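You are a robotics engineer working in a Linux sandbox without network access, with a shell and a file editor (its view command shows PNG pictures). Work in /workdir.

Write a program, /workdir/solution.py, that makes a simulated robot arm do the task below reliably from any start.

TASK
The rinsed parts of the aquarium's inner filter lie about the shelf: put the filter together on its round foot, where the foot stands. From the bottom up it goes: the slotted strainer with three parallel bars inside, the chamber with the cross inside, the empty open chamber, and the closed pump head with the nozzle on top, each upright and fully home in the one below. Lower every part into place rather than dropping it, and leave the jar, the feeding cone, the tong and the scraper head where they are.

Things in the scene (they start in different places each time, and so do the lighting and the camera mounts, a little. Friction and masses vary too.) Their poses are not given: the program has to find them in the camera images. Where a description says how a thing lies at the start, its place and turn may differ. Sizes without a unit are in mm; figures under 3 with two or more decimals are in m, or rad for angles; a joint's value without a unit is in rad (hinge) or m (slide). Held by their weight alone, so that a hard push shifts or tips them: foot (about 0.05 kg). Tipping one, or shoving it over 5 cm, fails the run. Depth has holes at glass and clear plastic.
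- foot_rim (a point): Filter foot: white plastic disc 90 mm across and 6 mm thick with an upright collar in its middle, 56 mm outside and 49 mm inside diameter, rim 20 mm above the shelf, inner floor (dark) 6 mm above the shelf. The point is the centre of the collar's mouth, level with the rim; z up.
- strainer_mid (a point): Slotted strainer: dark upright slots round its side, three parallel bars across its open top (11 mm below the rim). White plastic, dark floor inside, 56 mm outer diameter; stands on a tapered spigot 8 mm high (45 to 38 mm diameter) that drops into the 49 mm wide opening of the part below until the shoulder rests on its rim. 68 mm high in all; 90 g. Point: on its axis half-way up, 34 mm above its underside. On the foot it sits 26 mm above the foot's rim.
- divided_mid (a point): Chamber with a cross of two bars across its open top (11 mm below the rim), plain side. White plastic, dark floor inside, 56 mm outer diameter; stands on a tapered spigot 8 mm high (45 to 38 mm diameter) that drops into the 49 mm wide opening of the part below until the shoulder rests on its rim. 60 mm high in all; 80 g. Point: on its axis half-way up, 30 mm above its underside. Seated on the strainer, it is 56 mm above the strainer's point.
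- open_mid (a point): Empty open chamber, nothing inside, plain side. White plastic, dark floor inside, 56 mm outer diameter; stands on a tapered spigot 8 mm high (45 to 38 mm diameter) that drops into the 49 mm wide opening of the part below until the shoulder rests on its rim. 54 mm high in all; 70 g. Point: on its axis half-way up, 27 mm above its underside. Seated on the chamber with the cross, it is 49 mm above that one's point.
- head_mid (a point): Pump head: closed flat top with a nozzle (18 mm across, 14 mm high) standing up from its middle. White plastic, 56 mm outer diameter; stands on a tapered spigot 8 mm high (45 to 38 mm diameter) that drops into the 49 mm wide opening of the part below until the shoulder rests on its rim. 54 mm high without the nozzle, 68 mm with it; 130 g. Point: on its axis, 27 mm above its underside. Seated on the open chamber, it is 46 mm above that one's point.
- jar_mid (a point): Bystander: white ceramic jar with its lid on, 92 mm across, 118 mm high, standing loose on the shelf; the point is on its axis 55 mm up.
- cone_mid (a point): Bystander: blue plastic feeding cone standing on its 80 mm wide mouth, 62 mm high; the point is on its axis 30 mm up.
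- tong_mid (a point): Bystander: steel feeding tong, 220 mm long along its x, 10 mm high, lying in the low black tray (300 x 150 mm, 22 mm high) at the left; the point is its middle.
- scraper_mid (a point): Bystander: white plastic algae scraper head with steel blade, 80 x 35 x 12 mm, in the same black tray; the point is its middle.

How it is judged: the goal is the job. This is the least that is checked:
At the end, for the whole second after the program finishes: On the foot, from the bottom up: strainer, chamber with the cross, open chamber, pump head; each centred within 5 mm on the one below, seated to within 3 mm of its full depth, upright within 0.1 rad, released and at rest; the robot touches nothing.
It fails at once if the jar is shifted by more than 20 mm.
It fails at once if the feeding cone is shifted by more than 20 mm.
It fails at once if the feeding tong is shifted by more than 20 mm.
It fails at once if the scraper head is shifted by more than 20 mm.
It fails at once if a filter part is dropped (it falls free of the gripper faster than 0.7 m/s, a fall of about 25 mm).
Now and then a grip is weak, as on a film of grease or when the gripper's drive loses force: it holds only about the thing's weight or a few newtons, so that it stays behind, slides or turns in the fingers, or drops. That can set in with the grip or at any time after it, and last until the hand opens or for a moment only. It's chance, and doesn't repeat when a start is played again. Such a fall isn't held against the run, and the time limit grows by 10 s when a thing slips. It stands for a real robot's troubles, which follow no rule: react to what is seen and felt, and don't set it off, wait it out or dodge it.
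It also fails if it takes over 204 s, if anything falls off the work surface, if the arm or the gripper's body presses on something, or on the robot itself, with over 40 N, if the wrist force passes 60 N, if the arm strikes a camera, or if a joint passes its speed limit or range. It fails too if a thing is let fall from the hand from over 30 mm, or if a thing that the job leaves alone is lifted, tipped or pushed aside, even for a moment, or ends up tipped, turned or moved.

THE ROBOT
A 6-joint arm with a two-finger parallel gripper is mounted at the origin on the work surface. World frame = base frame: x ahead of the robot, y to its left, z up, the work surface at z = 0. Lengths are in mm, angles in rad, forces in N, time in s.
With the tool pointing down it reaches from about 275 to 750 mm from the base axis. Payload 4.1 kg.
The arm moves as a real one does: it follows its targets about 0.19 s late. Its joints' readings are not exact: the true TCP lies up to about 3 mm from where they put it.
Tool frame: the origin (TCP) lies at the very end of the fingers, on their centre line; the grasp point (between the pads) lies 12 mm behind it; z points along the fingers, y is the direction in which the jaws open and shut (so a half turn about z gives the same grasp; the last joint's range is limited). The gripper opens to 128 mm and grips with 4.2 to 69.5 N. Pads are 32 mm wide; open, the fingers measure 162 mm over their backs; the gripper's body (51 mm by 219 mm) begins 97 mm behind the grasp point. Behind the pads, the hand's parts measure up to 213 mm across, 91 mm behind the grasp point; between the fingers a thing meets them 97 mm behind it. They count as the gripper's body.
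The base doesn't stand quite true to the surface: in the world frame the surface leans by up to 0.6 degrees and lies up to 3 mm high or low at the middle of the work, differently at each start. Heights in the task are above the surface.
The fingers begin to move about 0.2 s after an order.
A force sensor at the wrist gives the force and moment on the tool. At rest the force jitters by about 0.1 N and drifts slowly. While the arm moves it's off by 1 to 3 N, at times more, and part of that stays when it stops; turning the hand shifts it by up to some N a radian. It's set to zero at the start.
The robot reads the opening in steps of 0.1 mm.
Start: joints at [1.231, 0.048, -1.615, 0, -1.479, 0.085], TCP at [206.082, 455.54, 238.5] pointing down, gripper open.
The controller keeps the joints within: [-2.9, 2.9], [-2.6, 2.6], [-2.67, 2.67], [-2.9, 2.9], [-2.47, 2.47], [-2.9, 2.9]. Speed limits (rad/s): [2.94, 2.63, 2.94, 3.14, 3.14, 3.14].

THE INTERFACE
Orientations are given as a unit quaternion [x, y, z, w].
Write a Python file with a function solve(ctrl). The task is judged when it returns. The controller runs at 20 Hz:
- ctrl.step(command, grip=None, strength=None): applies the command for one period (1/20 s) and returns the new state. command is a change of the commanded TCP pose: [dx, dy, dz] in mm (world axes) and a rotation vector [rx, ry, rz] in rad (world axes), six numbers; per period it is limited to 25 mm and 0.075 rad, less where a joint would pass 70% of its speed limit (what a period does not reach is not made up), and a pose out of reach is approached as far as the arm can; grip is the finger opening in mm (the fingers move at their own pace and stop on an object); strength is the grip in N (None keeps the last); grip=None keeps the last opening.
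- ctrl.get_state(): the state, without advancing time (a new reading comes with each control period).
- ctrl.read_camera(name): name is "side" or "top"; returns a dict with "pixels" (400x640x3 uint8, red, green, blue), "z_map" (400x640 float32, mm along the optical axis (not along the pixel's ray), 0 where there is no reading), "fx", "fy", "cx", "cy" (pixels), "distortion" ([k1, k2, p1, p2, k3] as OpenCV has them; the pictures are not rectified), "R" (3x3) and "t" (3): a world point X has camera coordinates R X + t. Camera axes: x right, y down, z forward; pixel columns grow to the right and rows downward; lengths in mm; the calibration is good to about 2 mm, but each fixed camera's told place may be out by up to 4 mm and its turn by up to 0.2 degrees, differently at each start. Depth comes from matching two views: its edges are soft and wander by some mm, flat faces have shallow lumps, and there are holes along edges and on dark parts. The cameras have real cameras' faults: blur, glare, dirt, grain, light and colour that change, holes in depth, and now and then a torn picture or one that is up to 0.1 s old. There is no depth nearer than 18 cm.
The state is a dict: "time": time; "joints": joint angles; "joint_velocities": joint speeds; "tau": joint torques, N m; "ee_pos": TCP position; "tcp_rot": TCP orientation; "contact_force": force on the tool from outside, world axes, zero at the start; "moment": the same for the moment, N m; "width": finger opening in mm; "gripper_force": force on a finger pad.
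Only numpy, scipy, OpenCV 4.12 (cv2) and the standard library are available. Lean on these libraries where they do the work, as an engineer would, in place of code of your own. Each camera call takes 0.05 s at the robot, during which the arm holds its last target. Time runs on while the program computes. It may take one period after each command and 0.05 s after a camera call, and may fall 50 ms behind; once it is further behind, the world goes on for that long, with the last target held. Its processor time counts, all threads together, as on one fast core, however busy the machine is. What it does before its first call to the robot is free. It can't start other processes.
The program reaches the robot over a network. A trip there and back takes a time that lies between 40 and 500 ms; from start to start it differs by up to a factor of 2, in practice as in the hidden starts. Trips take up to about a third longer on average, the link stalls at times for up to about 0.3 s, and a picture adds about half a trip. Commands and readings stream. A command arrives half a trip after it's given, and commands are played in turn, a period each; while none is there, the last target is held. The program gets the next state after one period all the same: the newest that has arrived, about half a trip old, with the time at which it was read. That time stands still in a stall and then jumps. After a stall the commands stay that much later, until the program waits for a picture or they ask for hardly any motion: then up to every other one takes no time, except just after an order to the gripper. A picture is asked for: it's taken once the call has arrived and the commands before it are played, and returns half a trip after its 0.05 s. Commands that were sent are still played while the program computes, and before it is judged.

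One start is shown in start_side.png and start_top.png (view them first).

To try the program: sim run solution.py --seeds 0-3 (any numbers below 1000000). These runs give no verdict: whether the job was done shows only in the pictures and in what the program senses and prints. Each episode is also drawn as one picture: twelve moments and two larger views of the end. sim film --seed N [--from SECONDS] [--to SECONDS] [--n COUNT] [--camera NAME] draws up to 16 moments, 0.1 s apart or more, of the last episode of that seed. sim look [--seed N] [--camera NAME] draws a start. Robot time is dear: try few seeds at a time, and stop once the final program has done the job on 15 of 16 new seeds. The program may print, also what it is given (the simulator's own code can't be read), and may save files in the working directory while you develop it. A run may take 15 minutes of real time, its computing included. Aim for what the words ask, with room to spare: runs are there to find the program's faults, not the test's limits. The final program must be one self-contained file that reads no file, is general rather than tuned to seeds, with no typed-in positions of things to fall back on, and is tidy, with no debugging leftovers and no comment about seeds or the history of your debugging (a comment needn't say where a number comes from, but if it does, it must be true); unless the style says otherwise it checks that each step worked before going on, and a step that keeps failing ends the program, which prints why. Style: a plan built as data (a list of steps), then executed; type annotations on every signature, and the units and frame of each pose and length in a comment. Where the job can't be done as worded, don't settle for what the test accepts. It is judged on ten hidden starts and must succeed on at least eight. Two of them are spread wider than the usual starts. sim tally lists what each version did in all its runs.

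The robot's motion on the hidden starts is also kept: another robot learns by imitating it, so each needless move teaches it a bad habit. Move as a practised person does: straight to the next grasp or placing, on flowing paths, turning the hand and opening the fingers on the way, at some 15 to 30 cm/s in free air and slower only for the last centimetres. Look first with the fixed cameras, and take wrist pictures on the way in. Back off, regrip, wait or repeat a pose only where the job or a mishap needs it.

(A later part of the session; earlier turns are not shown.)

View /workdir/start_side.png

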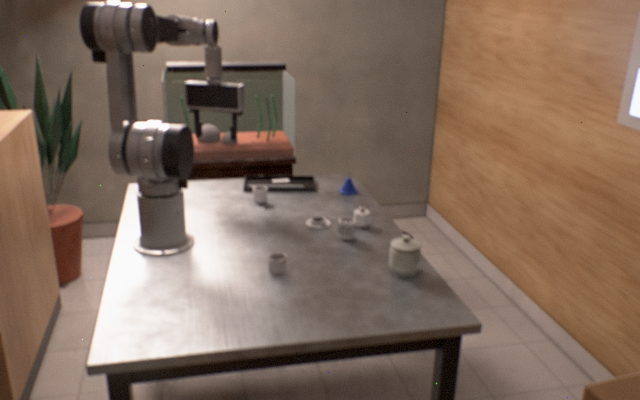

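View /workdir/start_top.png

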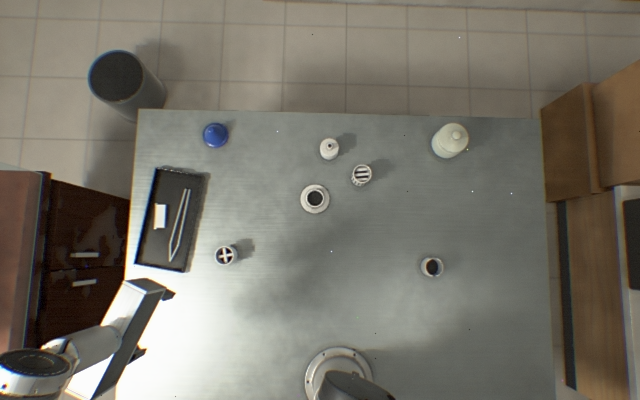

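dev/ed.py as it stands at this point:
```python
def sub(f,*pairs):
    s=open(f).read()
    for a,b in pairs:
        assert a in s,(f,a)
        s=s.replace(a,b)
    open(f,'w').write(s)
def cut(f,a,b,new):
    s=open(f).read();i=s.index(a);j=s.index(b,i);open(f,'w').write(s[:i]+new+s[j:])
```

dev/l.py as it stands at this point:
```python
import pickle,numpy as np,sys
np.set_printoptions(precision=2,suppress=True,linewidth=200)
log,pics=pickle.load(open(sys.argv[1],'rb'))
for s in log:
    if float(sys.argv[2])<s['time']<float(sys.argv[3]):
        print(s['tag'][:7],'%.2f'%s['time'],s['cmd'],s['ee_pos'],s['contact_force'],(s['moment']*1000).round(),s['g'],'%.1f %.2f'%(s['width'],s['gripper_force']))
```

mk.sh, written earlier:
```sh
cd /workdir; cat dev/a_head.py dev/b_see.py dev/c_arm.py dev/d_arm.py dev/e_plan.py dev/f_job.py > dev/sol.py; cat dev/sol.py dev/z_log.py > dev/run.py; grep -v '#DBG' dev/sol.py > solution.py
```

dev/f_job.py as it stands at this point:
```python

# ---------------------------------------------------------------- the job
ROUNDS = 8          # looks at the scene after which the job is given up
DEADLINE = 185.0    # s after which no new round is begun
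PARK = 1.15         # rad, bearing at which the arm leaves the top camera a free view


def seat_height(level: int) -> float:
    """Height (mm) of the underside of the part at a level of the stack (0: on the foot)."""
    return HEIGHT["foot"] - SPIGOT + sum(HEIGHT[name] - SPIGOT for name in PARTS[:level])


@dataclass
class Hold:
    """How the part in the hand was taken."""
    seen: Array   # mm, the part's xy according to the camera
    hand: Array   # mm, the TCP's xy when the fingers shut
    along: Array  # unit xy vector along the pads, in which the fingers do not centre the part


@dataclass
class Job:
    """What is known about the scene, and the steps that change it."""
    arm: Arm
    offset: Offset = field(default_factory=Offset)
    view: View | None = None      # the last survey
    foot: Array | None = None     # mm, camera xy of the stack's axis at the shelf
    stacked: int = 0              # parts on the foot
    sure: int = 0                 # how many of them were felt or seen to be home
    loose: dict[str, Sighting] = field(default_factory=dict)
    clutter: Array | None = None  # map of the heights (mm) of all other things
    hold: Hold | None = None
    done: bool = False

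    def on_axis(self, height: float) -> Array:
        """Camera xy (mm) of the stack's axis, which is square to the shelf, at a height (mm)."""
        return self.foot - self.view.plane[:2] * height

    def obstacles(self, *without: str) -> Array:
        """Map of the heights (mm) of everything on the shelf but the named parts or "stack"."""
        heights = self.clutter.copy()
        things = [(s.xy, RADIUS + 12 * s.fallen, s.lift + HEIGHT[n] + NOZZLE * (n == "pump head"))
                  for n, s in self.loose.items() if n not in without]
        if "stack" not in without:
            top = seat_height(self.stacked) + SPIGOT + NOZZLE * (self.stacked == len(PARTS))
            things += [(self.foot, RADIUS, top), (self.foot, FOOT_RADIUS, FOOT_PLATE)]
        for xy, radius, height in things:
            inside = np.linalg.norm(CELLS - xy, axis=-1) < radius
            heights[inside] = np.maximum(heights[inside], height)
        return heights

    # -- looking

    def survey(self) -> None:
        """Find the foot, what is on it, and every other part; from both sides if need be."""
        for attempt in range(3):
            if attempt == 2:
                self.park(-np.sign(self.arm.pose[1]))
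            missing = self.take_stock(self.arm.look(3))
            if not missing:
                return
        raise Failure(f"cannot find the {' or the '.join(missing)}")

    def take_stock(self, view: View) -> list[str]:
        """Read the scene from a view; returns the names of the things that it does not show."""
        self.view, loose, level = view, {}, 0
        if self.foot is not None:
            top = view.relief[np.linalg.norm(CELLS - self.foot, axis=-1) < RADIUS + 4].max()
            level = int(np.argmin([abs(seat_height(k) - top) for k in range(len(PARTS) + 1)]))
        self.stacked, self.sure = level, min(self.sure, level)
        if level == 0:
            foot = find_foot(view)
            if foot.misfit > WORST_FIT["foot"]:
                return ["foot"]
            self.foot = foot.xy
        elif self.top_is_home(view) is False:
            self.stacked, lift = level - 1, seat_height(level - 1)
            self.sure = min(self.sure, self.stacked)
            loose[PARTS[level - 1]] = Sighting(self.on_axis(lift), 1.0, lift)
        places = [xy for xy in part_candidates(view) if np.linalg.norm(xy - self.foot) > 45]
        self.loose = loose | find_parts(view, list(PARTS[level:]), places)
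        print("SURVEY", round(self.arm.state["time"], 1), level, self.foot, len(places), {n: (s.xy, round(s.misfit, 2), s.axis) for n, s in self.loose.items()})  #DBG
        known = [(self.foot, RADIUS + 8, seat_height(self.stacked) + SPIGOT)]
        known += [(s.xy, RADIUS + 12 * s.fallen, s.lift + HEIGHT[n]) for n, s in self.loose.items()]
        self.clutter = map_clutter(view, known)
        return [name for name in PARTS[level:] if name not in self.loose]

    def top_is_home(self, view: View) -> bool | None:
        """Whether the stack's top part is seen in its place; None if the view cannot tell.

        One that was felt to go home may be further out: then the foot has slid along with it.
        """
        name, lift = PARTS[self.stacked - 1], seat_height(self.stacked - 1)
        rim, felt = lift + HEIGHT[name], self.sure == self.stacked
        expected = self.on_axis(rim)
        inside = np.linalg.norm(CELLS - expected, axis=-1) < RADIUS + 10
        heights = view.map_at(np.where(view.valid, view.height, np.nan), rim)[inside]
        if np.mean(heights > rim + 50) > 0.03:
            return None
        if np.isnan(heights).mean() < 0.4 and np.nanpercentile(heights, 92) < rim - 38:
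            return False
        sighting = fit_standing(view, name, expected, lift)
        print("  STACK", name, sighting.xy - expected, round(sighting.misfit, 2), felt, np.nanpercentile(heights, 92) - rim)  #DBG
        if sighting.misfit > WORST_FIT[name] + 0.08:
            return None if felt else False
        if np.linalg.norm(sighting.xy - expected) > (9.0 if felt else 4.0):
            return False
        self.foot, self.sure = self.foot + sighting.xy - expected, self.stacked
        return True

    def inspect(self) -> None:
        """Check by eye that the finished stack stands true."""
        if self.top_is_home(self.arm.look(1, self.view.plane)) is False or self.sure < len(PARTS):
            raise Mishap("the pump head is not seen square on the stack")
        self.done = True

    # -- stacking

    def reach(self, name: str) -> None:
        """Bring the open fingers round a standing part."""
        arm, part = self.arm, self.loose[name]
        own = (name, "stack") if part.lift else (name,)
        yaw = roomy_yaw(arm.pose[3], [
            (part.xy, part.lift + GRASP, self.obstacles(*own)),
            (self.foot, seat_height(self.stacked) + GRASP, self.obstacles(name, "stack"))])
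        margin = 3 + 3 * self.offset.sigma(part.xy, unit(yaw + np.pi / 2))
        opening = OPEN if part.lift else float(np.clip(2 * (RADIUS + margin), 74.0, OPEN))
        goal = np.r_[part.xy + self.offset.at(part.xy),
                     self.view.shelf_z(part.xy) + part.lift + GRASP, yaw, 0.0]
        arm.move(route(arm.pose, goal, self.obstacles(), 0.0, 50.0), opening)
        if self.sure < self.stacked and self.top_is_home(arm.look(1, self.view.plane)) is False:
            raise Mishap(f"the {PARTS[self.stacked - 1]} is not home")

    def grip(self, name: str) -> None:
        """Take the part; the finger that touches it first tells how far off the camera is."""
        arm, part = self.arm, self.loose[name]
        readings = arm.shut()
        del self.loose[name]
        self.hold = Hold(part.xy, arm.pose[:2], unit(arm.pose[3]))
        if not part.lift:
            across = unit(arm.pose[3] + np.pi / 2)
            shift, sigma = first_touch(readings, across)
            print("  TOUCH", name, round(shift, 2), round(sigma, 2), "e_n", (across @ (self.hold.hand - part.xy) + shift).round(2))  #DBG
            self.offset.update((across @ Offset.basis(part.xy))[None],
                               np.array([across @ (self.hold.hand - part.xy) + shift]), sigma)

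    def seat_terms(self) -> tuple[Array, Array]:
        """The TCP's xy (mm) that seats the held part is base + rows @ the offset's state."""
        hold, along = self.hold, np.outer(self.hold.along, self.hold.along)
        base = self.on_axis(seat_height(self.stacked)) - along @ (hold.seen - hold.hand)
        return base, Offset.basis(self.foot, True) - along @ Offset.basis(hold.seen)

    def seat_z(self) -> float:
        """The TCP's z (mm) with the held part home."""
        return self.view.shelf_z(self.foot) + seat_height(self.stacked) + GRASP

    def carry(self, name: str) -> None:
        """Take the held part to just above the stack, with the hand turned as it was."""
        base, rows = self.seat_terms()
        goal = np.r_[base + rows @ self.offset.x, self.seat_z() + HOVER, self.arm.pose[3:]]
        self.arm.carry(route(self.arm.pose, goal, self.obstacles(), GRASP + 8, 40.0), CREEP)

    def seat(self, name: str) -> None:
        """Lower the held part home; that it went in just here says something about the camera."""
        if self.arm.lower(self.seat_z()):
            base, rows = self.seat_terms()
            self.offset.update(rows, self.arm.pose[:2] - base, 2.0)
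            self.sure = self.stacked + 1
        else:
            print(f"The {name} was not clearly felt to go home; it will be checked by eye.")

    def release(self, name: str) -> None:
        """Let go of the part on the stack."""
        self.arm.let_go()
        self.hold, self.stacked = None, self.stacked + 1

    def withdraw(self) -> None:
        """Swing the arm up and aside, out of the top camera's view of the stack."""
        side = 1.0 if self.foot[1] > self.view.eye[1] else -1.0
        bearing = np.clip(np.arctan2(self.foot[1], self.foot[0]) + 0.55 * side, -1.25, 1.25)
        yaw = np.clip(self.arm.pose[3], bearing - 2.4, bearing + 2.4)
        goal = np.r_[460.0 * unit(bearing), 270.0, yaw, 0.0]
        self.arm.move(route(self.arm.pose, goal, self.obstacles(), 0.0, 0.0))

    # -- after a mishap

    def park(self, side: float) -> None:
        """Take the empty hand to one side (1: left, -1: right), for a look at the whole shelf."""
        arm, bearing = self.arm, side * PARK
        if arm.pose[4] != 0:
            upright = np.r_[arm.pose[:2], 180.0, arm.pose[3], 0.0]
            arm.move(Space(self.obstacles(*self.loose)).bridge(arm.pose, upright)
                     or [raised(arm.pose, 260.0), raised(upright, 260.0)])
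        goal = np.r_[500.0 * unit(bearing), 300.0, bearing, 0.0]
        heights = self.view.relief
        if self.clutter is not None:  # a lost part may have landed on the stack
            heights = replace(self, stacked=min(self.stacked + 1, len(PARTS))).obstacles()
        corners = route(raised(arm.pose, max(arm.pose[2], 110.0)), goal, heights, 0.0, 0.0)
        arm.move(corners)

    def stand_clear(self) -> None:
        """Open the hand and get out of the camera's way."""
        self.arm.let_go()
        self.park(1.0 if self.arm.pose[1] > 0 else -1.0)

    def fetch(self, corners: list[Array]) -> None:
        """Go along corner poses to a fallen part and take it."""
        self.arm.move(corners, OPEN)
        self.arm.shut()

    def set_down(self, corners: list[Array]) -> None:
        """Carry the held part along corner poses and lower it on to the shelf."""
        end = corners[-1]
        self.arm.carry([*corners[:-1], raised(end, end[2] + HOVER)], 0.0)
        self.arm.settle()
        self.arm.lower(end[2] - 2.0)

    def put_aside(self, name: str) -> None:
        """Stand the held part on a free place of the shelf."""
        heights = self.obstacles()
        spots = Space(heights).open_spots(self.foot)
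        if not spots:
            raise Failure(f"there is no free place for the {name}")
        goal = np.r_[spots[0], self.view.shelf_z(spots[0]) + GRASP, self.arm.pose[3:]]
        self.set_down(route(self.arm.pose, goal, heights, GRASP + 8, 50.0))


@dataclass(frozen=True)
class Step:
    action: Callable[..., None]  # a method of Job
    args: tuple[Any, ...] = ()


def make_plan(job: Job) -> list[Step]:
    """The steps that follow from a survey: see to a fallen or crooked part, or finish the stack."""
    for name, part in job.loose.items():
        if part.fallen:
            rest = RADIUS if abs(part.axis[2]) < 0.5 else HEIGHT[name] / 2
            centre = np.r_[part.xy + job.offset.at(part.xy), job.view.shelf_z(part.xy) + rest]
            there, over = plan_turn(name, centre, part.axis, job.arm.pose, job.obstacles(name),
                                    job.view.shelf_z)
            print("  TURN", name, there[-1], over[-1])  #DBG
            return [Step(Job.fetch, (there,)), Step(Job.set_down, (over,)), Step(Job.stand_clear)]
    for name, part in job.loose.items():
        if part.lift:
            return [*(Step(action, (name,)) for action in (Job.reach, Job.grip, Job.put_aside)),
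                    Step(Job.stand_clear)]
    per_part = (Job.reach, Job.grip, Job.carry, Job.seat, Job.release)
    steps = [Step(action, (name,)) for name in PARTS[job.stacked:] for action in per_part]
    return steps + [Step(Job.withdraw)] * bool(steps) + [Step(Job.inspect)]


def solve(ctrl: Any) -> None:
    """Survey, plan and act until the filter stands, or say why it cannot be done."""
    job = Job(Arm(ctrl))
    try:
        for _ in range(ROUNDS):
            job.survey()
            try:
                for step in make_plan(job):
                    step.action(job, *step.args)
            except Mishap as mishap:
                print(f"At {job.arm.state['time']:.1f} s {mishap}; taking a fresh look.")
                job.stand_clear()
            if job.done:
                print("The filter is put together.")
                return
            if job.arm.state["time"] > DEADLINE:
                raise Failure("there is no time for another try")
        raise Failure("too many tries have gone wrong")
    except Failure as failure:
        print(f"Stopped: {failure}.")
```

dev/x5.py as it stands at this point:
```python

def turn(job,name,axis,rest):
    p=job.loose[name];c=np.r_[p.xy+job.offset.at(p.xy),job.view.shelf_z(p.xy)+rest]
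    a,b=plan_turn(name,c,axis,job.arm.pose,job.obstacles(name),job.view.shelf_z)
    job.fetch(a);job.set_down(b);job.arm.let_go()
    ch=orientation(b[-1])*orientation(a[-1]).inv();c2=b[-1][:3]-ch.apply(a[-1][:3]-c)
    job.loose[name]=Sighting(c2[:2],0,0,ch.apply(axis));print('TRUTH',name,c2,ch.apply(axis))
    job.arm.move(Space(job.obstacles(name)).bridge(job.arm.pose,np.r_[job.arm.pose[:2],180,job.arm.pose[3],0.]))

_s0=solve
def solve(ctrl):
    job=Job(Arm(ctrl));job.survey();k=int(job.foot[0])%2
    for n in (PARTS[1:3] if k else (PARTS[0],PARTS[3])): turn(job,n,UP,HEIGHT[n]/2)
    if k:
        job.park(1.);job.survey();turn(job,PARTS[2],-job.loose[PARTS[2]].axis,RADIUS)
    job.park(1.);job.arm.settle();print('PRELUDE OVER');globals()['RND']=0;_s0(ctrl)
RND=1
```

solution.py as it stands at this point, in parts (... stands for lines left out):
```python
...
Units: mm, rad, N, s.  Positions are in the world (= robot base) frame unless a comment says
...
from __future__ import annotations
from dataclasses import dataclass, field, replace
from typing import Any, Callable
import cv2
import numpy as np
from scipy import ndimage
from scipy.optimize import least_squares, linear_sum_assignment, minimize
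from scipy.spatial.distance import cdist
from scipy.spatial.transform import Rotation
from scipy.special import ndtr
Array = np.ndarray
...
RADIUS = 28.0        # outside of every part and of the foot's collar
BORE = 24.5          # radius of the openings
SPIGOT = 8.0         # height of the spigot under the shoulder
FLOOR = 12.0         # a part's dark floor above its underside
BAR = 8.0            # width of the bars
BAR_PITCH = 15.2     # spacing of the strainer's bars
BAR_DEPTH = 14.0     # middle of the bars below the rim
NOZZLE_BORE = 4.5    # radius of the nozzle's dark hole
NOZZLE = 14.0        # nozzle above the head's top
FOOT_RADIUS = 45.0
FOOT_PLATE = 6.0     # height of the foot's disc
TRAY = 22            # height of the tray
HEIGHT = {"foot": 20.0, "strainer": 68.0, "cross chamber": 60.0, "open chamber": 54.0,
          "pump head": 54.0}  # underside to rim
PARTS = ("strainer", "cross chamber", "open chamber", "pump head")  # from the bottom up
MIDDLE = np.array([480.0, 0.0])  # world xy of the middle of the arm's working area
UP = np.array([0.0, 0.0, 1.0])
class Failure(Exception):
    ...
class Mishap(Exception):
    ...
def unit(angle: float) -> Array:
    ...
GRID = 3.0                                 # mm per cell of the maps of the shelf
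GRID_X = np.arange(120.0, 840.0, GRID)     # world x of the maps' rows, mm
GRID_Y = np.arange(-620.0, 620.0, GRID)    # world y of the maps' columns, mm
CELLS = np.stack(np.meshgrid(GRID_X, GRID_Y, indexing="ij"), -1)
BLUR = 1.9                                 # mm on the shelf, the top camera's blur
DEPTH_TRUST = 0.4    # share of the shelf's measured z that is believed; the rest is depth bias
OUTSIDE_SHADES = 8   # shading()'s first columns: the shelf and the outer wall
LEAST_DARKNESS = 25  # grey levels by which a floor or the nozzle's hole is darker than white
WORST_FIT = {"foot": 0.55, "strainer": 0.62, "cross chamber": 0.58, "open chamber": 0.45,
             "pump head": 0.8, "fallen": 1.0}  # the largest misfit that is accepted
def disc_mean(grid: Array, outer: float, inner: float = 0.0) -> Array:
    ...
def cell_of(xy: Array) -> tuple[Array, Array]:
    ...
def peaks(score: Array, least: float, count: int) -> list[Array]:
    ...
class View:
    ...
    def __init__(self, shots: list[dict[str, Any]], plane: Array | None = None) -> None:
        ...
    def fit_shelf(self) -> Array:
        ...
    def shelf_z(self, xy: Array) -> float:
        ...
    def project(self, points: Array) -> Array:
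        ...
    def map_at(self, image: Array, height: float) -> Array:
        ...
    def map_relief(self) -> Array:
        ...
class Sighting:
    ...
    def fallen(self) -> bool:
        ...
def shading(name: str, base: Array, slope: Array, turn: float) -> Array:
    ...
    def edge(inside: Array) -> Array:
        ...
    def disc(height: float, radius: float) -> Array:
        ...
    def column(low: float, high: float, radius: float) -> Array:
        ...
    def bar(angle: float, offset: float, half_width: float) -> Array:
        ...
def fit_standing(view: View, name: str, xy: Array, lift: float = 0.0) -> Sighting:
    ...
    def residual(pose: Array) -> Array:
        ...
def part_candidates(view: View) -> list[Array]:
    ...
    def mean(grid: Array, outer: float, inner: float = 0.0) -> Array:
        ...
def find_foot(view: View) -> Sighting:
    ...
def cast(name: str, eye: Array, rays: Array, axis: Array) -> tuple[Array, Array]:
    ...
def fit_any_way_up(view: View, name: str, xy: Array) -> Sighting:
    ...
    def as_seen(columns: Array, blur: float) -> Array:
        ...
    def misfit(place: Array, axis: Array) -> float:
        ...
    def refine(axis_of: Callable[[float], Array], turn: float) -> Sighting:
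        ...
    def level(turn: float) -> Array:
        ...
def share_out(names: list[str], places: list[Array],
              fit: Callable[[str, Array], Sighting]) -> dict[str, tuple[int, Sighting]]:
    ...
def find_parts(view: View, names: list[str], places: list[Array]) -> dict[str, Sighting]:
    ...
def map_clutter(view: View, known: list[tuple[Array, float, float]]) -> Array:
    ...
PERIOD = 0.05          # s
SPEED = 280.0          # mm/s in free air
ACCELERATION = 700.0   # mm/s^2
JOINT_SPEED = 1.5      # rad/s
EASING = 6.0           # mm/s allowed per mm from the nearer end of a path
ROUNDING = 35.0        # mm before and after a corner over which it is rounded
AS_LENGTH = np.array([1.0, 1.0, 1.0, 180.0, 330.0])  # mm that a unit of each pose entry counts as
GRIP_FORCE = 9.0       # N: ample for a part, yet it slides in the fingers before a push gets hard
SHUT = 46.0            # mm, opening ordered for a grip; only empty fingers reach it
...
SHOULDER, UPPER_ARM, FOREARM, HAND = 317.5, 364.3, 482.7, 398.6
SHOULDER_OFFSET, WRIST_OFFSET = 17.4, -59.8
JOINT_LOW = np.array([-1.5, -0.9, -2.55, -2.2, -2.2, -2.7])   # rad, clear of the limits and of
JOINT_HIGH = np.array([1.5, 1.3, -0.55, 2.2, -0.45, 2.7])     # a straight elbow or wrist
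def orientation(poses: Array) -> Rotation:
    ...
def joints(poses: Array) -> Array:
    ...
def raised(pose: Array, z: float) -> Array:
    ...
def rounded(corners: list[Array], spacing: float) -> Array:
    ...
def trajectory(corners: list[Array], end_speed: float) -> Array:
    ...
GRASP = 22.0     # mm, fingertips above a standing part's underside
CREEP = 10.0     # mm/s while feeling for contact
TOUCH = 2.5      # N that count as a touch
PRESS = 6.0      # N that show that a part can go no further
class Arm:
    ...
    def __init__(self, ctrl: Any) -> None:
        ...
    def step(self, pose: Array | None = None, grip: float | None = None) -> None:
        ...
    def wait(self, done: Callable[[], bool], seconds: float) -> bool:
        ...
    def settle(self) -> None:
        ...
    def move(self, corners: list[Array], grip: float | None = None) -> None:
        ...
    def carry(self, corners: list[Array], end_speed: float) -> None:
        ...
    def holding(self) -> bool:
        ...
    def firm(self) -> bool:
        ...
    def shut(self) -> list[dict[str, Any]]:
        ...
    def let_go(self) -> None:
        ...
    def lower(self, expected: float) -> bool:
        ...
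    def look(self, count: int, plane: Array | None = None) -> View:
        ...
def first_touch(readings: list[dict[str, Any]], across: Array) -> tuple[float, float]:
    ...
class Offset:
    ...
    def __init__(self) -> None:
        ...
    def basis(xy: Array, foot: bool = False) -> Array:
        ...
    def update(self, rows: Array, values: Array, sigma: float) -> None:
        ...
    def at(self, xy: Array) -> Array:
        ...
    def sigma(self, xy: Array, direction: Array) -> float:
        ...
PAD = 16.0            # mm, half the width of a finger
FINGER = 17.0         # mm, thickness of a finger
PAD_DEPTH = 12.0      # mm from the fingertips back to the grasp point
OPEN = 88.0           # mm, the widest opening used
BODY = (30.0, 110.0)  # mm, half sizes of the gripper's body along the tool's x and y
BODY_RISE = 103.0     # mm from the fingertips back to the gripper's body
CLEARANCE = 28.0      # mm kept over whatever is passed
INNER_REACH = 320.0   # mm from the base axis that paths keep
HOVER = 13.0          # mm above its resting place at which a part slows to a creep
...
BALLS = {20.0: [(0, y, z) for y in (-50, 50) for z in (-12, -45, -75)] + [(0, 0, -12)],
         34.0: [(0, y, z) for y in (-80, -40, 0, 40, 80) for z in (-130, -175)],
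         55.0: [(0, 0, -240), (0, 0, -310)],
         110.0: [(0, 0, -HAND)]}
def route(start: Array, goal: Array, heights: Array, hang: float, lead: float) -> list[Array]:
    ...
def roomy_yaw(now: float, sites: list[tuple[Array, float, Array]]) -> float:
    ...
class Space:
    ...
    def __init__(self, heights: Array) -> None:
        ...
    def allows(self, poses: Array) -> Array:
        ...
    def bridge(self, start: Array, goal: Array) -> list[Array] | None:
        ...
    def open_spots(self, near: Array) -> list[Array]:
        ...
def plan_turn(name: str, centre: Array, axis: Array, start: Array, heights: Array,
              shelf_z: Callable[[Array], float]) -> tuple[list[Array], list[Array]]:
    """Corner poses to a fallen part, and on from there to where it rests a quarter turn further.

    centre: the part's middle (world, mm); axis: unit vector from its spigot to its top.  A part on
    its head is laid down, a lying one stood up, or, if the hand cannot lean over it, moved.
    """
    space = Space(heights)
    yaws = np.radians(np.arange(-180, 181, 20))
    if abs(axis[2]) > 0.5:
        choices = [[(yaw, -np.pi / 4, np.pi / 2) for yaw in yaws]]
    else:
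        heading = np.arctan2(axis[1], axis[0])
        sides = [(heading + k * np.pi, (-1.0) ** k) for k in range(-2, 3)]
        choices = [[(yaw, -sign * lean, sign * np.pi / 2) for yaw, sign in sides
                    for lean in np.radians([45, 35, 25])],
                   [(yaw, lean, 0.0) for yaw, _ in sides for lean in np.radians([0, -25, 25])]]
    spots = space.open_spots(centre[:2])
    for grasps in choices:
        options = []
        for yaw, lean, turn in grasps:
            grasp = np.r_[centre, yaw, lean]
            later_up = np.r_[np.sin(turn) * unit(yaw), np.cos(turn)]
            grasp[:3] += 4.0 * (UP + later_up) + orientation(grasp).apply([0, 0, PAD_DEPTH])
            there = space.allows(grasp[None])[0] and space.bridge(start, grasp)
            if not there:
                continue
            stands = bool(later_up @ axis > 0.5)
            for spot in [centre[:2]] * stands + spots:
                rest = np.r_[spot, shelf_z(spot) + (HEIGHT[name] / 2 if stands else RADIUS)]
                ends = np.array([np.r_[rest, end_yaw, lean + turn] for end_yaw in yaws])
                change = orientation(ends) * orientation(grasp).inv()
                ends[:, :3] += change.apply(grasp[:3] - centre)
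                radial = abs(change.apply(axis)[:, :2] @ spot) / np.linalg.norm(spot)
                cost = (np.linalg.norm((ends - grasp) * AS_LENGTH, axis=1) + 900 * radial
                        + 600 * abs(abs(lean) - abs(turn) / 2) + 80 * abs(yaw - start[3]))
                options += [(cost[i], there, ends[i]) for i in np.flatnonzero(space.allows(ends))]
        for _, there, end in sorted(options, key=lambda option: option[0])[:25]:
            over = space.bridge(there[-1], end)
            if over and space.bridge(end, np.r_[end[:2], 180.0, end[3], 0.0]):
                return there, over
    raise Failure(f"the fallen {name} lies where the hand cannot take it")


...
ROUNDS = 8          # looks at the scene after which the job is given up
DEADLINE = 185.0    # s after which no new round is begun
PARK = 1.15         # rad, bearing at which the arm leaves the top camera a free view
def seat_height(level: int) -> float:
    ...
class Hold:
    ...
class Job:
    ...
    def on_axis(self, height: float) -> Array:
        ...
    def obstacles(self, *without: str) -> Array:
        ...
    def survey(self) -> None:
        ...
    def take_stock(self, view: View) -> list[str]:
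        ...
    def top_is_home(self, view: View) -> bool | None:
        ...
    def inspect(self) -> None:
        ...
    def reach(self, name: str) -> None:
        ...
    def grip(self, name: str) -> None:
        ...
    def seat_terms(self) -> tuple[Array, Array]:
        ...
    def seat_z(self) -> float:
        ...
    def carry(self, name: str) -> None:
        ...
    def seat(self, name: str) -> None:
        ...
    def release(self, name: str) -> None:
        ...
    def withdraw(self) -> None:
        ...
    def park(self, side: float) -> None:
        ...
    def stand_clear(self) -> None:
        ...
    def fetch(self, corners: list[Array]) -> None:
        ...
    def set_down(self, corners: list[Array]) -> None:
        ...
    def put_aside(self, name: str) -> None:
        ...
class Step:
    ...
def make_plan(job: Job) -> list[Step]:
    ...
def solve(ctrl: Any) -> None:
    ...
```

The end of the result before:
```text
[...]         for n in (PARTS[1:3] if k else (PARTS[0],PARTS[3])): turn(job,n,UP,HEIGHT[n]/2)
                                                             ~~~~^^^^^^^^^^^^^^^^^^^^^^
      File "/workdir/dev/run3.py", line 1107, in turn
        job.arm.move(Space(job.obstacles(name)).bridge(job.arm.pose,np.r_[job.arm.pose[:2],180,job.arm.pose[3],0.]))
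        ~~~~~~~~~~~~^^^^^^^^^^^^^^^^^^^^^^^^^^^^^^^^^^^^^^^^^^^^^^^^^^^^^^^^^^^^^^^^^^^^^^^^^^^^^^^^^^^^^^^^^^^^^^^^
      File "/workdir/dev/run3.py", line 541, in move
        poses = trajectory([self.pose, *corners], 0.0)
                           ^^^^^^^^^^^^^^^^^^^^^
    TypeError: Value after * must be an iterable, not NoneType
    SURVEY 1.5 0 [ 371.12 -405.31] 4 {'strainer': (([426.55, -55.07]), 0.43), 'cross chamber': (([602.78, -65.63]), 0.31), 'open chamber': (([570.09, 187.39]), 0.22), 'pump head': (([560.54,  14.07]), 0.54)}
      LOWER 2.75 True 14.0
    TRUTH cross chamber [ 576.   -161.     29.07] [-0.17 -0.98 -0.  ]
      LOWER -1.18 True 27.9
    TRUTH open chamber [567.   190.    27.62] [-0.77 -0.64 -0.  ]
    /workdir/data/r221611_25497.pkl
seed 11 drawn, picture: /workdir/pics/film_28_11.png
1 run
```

```bash
cd /workdir; python3 - <<'E'
import sys;sys.path.insert(0,'dev')
from ed import *
sub('dev/f_job.py',("ROUNDS = 8 ","ROUNDS = 12"))
cut('dev/f_job.py',"            upright = np.r_","        goal = np.r_[500",'''            clear = raised(arm.pose, max(arm.pose[2], 60.0))
            upright = np.r_[arm.pose[:2], 180.0, arm.pose[3], 0.0]
            corners = Space(self.obstacles(*self.loose)).bridge(clear, upright)
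            arm.move([clear, *(corners or [raised(clear, max(clear[2], 120.0)), upright])])
''')
s=open('dev/x3.py').read().replace(".bridge(job.arm.pose,",".bridge(raised(job.arm.pose,60),");open('dev/x3.py','w').write(s)
s=open('dev/x5.py').read().replace(".bridge(job.arm.pose,",".bridge(raised(job.arm.pose,60),");open('dev/x5.py','w').write(s)
E
sh dev/mk.sh;F='s/array//g; s/, (\[0., 0., 1.\])//g'
sed 's/900 \* radial/(1500 * np.random.rand(len(radial)) if RND else 900 * radial)/' dev/sol.py | cat - dev/x5.py dev/z_log.py > dev/run3.py; sim run dev/run3.py --seeds 11-12 | sed "$F" | cut -c1-260
```

```text
seed 11: stopped at 22.85 s: the program stopped with an error, or used up its computing time (22.85 s, 0.59 s of it while the program computed)
  peaks (forces smoothed over 0.04 s; joint_speed as a share of its limit): {'wrist_N': 17.07, 'joint_speed': 0.31}
  printed:
    Traceback (most recent call last):
      File "/workdir/dev/run3.py", line 1135, in solve
        try: _solve(r)
             ~~~~~~^^^
      File "/workdir/dev/run3.py", line 1113, in solve
        for n in (PARTS[1:3] if k else (PARTS[0],PARTS[3])): turn(job,n,UP,HEIGHT[n]/2)
                                                             ~~~~^^^^^^^^^^^^^^^^^^^^^^
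      File "/workdir/dev/run3.py", line 1105, in turn
        job.fetch(a);job.set_down(b);job.arm.let_go()
                     ~~~~~~~~~~~~^^^
      File "/workdir/dev/run3.py", line 1042, in set_down
        self.arm.carry([*corners[:-1], raised(end, end[2] + HOVER)], 0.0)
        ~~~~~~~~~~~~~~^^^^^^^^^^^^^^^^^^^^^^^^^^^^^^^^^^^^^^^^^^^^^^^^^^^
      File "/workdir/dev/run3.py", line 560, in carry
        raise Mishap("the part has slipped out of the fingers")
    program.Mishap: the part has slipped out of the fingers
    SURVEY 1.5 0 [ 371.12 -405.31] 4 {'strainer': (([426.55, -55.07]), 0.43), 'cross chamber': (([602.78, -65.63]), 0.31), 'open chamber': (([570.09, 187.39]), 0.22), 'pump head': (([560.54,  14.07]), 0.54)}
      LOWER 2.59 True 14.0
    TRUTH cross chamber [ 546.   -245.     29.37] [-0.5  -0.87 -0.  ]
    /workdir/data/r221722_26086.pkl
seed 12: ran (113.23 s, 3.77 s of it while the program computed)
  peaks (forces smoothed over 0.04 s; joint_speed as a share of its limit): {'wrist_N': 19.24, 'joint_speed': 0.4}
  printed:
    SURVEY 1.4 0 [580.3  273.89] 4 {'strainer': (([ 448.65, -189.14]), 0.47), 'cross chamber': (([584.68, 176.04]), 0.29), 'open chamber': (([ 654.29, -111.61]), 0.2), 'pump head': (([479.05, -34.33]), 0.55)}
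      LOWER 6.19 False 13.1
    TRUTH strainer [ 396.   -191.     28.67] [-0.5  -0.87 -0.  ]
      LOWER 4.6 False 25.8
    TRUTH pump head [435.    -5.    28.58] [ 0.5  -0.87 -0.  ]
    PRELUDE OVER
       ANY strainer [(([435.77,  -3.04]), 0.71), (([436.54,  -6.7 ]), ([-0.54,  0.84,  0.  ]), 0.74), (([437.17,  -7.46]), ([-0.57,  0.82,  0.  ]), 0.75), (([436.31,  -3.33]), ([-0., -0., -1.]), 0.76)]
       ANY strainer [(([ 401.66, -192.86]), ([-0.52, -0.86,  0.  ]), 0.68), (([ 401.86, -193.01]), ([-0.52, -0.85,  0.  ]), 0.68), (([ 401.16, -194.37]), ([0.54, 0.84, 0.  ]), 0.71), (([ 401.09, -194.21]), ([0.51, 0.86, 0.  ]), 0.71)]
       ANY pump head [(([434.25,  -3.06]), ([ 0.52, -0.85,  0.  ]), 0.38), (([434.2 ,  -2.88]), ([ 0.52, -0.85,  0.  ]), 0.38), (([436.79,  -6.87]), ([-0.5 ,  0.87,  0.  ]), 0.51), (([436.68,  -6.22]), ([-0.66,  0.75,  0.  ]), 0.51)]
       ANY pump head [(([ 399.58, -197.45]), ([0.5 , 0.87, 0.  ]), 0.81), (([ 399.05, -197.7 ]), ([0.53, 0.85, 0.  ]), 0.81), (([ 403.63, -189.61]), ([-0.53, -0.85,  0.  ]), 0.82), (([ 403.91, -190.38]), ([-0.53, -0.85,  0.  ]), 0.82)]
    SURVEY 33.6 0 [580.32 273.93] 4 {'cross chamber': (([584.69, 176.03]), 0.29), 'open chamber': (([ 654.28, -111.7 ]), 0.2), 'strainer': (([ 401.66, -192.86]), 0.68, ([-0.52, -0.86,  0.  ])), 'pump head': (([434.25,  -3.06]), 0.38, ([ 0.52, -0.85,  0.  ]))}
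      TURN strainer [ 403.97 -189.02   24.3     1.03    0.79] [ 399.42 -196.75   30.3     1.05   -0.79]
      LOWER 0.9 True 47.9
       ANY pump head [(([434.18,  -3.38]), ([ 0.54, -0.84,  0.  ]), 0.39), (([434.14,  -3.4 ]), ([ 0.54, -0.84,  0.  ]), 0.39), (([437.33,  -7.58]), ([-0.53,  0.85,  0.  ]), 0.51), (([436.9 ,  -7.03]), ([-0.63,  0.78,  0.  ]), 0.51)]
    SURVEY 54.5 0 [580.3  273.89] 4 {'strainer': (([ 400.61, -189.08]), 0.52), 'cross chamber': (([584.7 , 176.04]), 0.3), 'open chamber': (([ 654.32, -111.73]), 0.2), 'pump head': (([434.18,  -3.38]), 0.39, ([ 0.54, -0.84,  0.  ]))}
      TURN pump head [431.75   0.4   24.09  -1.    -0.79] [437.24  -5.88  23.09  -1.05   0.79]
      LOWER 0.42 True 66.8
    SURVEY 73.3 0 [580.29 273.9 ] 4 {'strainer': (([ 400.61, -189.06]), 0.52), 'cross chamber': (([584.7 , 176.05]), 0.3), 'open chamber': (([ 654.32, -111.65]), 0.21), 'pump head': (([433.89,  -0.27]), 0.53)}
      YAW -1.15 18.0
      TOUCH strainer 0.0 0.87 e_n -0.02
      LOWER -1.25 True 82.8
      YAW -1.15 18.0
       sig -0.14 1 1.21
      TOUCH cross chamber -1.21 0.8 e_n -1.15
      LOWER -0.19 True 89.7
      YAW -1.15 18.0
      TOUCH open chamber 0.0 1.17 e_n -0.52
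      LOWER -4.51 True 99.4
    The open chamber was not clearly felt to go home; it will be checked by eye.
      YAW -1.15 18.0
      STACK open chamber [ 1.41 -2.85] 0.18 False -15.934814
       sig 0.143 2 1.07
      TOUCH pump head 1.07 0.8 e_n 0.58
      LOWER -0.72 True 108.3
      STACK pump head [-0.68 -2.05] 0.61 True 7.912613
    The filter is put together.
    /workdir/data/r221894_26087.pkl
seed 11 drawn, picture: /workdir/pics/film_30_11.png
seed 12 drawn, picture: /workdir/pics/film_30_12.png
2 run
```

```bash
cd /workdir; python3 dev/l.py data/r221722_26086.pkl 21.2 23 | cut -c1-130;python3 dev/l.py data/r221894_26087.pkl 94 99.8 | awk 'NR%3==0'| cut -c1-130
```

View /workdir/pics/film_30_12.png

```text
turn 21.24 [569.24 182.93  22.12] [569.29 182.94  22.17] [-0.11  0.49  0.54] [ 869. -179.   20.] None 56.0 0.08
turn 21.29 [569.24 182.93  22.12] [569.29 182.94  22.16] [0.12 0.19 1.26] [ 760. -185.   40.] None 54.6 9.23
turn 21.35 [569.24 182.93  22.89] [569.29 182.94  22.16] [-0.02  0.66  1.6 ] [ 703. -158.    8.] None 54.6 8.99
turn 21.40 [569.24 182.93  24.33] [569.29 182.94  22.16] [-0.09  0.58  1.64] [ 705. -140.    3.] None 54.6 8.99
turn 21.44 [569.24 182.93  26.54] [569.29 182.93  22.16] [-0.13  0.58  1.58] [ 711. -165.    7.] None 54.6 8.99
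turn 21.48 [569.24 182.93  29.51] [569.29 182.95  22.14] [0.17 0.61 0.4 ] [ 928. -153.   -4.] None 54.6 8.80
turn 21.53 [569.24 182.93  33.51] [569.27 182.94  22.13] [-0.13  0.39  0.66] [ 844. -154.   -0.] None 54.6 9.00
turn 21.56 [569.24 182.93  38.9 ] [569.27 182.94  22.13] [-0.16  0.46  0.91] [ 798. -179.   15.] None 54.6 9.00
turn 21.58 [569.24 182.93  45.97] [569.27 182.94  22.13] [-0.16  0.56  0.93] [ 787. -162.    3.] None 54.6 9.00
turn 21.63 [569.24 182.94  54.76] [569.27 182.94  22.12] [0.03 0.59 0.97] [ 789. -162.   12.] None 54.6 9.00
turn 21.75 [569.25 182.94  65.28] [569.27 182.93  22.12] [-0.11  0.53  0.97] [ 792. -165.   12.] None 54.6 9.00
turn 21.81 [569.25 182.94  77.5 ] [569.27 182.93  22.12] [-0.22  0.58  1.03] [ 795. -175.    6.] None 54.6 9.00
turn 21.86 [569.24 182.96  89.57] [569.27 182.93  22.12] [-0.08  0.54  0.92] [ 783. -175.    1.] None 54.6 9.00
turn 21.91 [569.16 183.16  99.73] [569.27 182.93  22.13] [-0.13  0.63  0.93] [ 784. -167.   24.] None 54.6 9.00
turn 21.92 [568.99 183.57 107.62] [569.27 182.93  22.12] [-0.07  0.52  0.73] [ 808. -172.   22.] None 54.6 9.00
turn 21.97 [568.74 184.16 113.43] [569.27 182.94  22.31] [-0.16  0.65 -0.89] [1040. -174.   15.] None 54.6 9.00
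turn 22.02 [568.39 184.96 117.47] [569.06 182.85  23.34] [-0.17  0.63 -1.08] [1044. -187.    8.] None 54.6 9.00
turn 22.05 [567.94 186.01 119.64] [568.88 182.79  24.54] [ 0.24  0.67 -1.1 ] [1033. -187.   -2.] None 54.6 9.00
turn 22.10 [567.4  187.27 119.95] [568.66 182.76  27.16] [-0.04  0.06 -1.13] [1044. -184.   -5.] None 54.6 9.00
turn 22.21 [566.78 188.7  119.95] [568.32 182.85  36.97] [ 0.17  0.19 -0.82] [1068. -175.   -7.] None 54.6 9.00
turn 22.25 [566.15 190.18 119.95] [568.35 182.78  42.64] [ 0.64  0.16 -1.84] [1054. -185.    0.] None 54.5 9.00
turn 22.28 [565.51 191.65 119.95] [568.34 182.67  47.94] [ 0.09  0.3  -1.68] [1066. -195.    2.] None 54.5 9.00
turn 22.29 [564.88 193.13 119.95] [568.32 182.64  49.37] [ 0.25  0.56 -2.32] [1070. -185.    0.] None 54.5 9.00
turn 22.37 [564.24 194.61 119.95] [568.34 182.56  64.19] [-0.24 -0.09 -0.97] [ 915. -155.   -8.] None 51.4 0.00
turn 22.38 [563.61 196.08 119.95] [568.38 182.57  66.03] [-0.68  0.12 -1.11] [ 924. -168.   -3.] None 50.5 0.00
turn 22.43 [562.97 197.56 119.95] [568.79 182.91  77.3 ] [ 0.69  0.32 -0.35] [ 868. -143.    4.] None 47.6 0.00
turn 22.48 [562.46 198.74 119.95] [569.6  183.6   88.26] [-0.11  0.68 -0.07] [ 864. -134.   -4.] None 46.5 0.00
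turn 22.61 [562.08 199.63 119.95] [570.73 186.03 110.23] [0.02 0.32 1.14] [ 801. -144.    7.] None 46.0 0.00
turn 22.66 [561.83 200.22 119.95] [570.46 186.97 114.86] [0.07 0.07 0.5 ] [ 783. -146.    3.] None 46.0 0.00
turn 22.71 [561.7  200.51 119.95] [570.14 188.   117.5 ] [0.06 0.38 0.47] [ 795. -144.   11.] None 46.0 0.00
carry 94.08 [ 653.75 -111.78   35.68] [ 653.82 -111.78   24.55] [-0.34  0.33  0.11] [  4. -51.  17.] None 56.6 8.99
carry 94.28 [ 653.49 -110.46   56.03] [ 653.82 -111.78   24.54] [-0.47  0.36  0.17] [-33. -56.  16.] None 54.6 9.00
carry 94.42 [649.71 -91.06  77.34] [ 653.76 -111.78   24.55] [-0.    0.33 -0.23] [ -17. -110.   17.] None 54.6 9.00
carry 94.60 [642.54 -54.25  92.89] [ 651.94 -111.58   29.21] [-0.69  0.39 -1.73] [ -2. -22.   5.] None 54.6 9.00
carry 94.74 [635.18 -16.52 107.94] [ 652.51 -111.55   44.13] [-0.64  0.57 -1.47] [-80. -23.  29.] None 54.6 9.00
carry 94.90 [627.83  21.22 122.99] [ 652.94 -101.65   68.57] [-0.35 -1.08  0.31] [-173.  -59.    7.] None 54.6 9.00
carry 95.05 [620.48  58.95 138.05] [647.56 -71.03  87.41] [ 0.2  -0.08 -0.18] [-49. -33.  14.] None 54.6 9.00
carry 95.19 [613.12  96.69 153.1 ] [639.61 -35.41 101.83] [-1.09 -0.75 -0.72] [-16. -26.  11.] None 54.6 9.00
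carry 95.33 [605.77 134.42 168.15] [632.68   0.24 116.29] [-0.6   0.13 -0.72] [-19. -22.  15.] None 54.6 9.00
carry 95.50 [598.38 172.33 182.73] [624.4   42.12 133.  ] [-0.47  0.44 -1.69] [-16. -41.  23.] None 54.6 9.00
carry 95.65 [590.71 211.7  192.34] [616.23  79.67 147.4 ] [ 0.02 -0.02 -1.47] [ -6. -12.   2.] None 54.6 9.00
carry 95.80 [583.49 248.73 196.55] [608.77 117.32 162.44] [-0.77 -0.31 -0.93] [-21. -25.  21.] None 54.6 9.00
carry 95.94 [579.26 270.46 190.15] [601.86 152.98 176.61] [0.12 0.33 0.11] [-13.   2.  -3.] None 54.6 9.00
carry 96.10 [578.59 273.88 172.62] [594.41 193.88 190.53] [ 0.04  0.44 -0.5 ] [-34.  -7.  28.] None 54.6 9.00
carry 96.25 [578.59 273.88 162.71] [587.02 232.46 197.69] [ 0.25  1.   -0.09] [54. 27.  4.] None 54.6 9.00
seat 96.40 [578.59 273.88 159.41] [581.43 261.76 196.24] [-0.88  1.68  0.51] [101.  49.  16.] None 54.6 9.00
seat 96.54 [578.59 273.88 157.91] [579.47 272.33 182.61] [ 0.26  1.46 -0.64] [ 73. -22.   4.] None 54.6 9.00
seat 96.66 [578.59 273.88 156.41] [577.39 271.87 168.96] [-0.62  0.58 -1.18] [-14.   2.  22.] None 54.6 9.00
seat 96.85 [578.59 273.88 154.91] [578.09 272.27 160.67] [-0.38  0.51 -1.31] [-20. -22.  21.] None 54.6 9.00
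seat 96.99 [578.59 273.88 153.41] [579.42 273.3  160.08] [-0.38  0.11 -0.75] [  5. -34.  -0.] None 54.6 9.00
seat 97.14 [578.59 273.88 151.91] [579.05 273.69 158.01] [-0.39  0.02 -0.83] [  9. -32.   8.] None 54.6 9.00
seat 97.29 [578.59 273.88 150.41] [578.63 273.77 155.77] [-0.54  0.22 -0.47] [  4. -40.   9.] None 54.6 9.00
seat 97.44 [578.59 273.88 148.91] [578.63 273.87 154.23] [-0.57  0.28 -0.47] [ -2. -21.  14.] None 54.6 9.00
seat 97.57 [578.59 273.88 147.41] [578.64 273.89 153.03] [-0.54  0.37 -0.8 ] [ -6. -11.  20.] None 54.6 9.00
seat 97.75 [578.59 273.88 145.91] [578.6  273.88 151.14] [-0.47  0.3  -0.8 ] [-18. -16.  14.] None 54.6 9.00
seat 97.90 [578.59 273.88 144.91] [578.59 273.87 149.61] [-0.07  0.01 -0.69] [ 10. -27.   1.] None 54.6 9.00
seat 98.05 [578.59 273.88 144.91] [578.61 273.9  148.13] [-0.4   0.62 -0.42] [72. 18. 22.] None 54.6 9.00
seat 98.20 [578.59 273.88 144.91] [578.6  273.93 146.65] [-0.31  0.63  0.  ] [59.  4. 15.] None 54.6 9.00
seat 98.34 [578.59 273.88 144.91] [578.6  273.92 145.43] [-0.41  0.56  1.11] [ -0. -78.  17.] None 54.6 9.00
seat 98.50 [578.59 273.88 144.91] [578.61 273.92 145.04] [-0.28  0.55  1.19] [-24. -48.  22.] None 54.6 9.00
seat 98.58 [578.59 273.88 143.91] [578.62 273.93 145.04] [-0.48  0.46  1.11] [-21. -20.   5.] None 54.6 9.00
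seat 98.58 [578.59 273.88 142.41] [578.62 273.93 145.04] [-0.48  0.46  1.11] [-21. -20.   5.] None 54.6 9.00
seat 98.94 [578.59 273.88 140.91] [578.61 273.91 144.96] [-0.39  0.53  1.24] [  1. -58.  21.] None 54.6 9.00
seat 98.98 [578.59 273.88 139.91] [578.62 273.92 144.97] [-0.35  0.7   1.18] [ -6. -63.  14.] None 54.6 9.00
seat 99.25 [578.59 273.88 139.91] [578.62 273.92 143.75] [-0.38  0.58  1.1 ] [-23. -36.  16.] None 54.6 9.00
seat 99.40 [578.59 273.88 139.91] [578.83 274.02 142.46] [-1.11  0.58 12.7 ] [-83. -37.  15.] None 54.6 9.00
release 99.55 [578.59 273.88 142.09] [578.94 274.07 142.39] [-3.65 -0.63 19.17] [-469.  729.   16.] None 54.6 9.00
release 99.68 [578.59 273.88 142.09] [578.97 274.09 141.99] [-3.7  -0.84 17.67] [-461.  771.   10.] None 54.6 9.00
```

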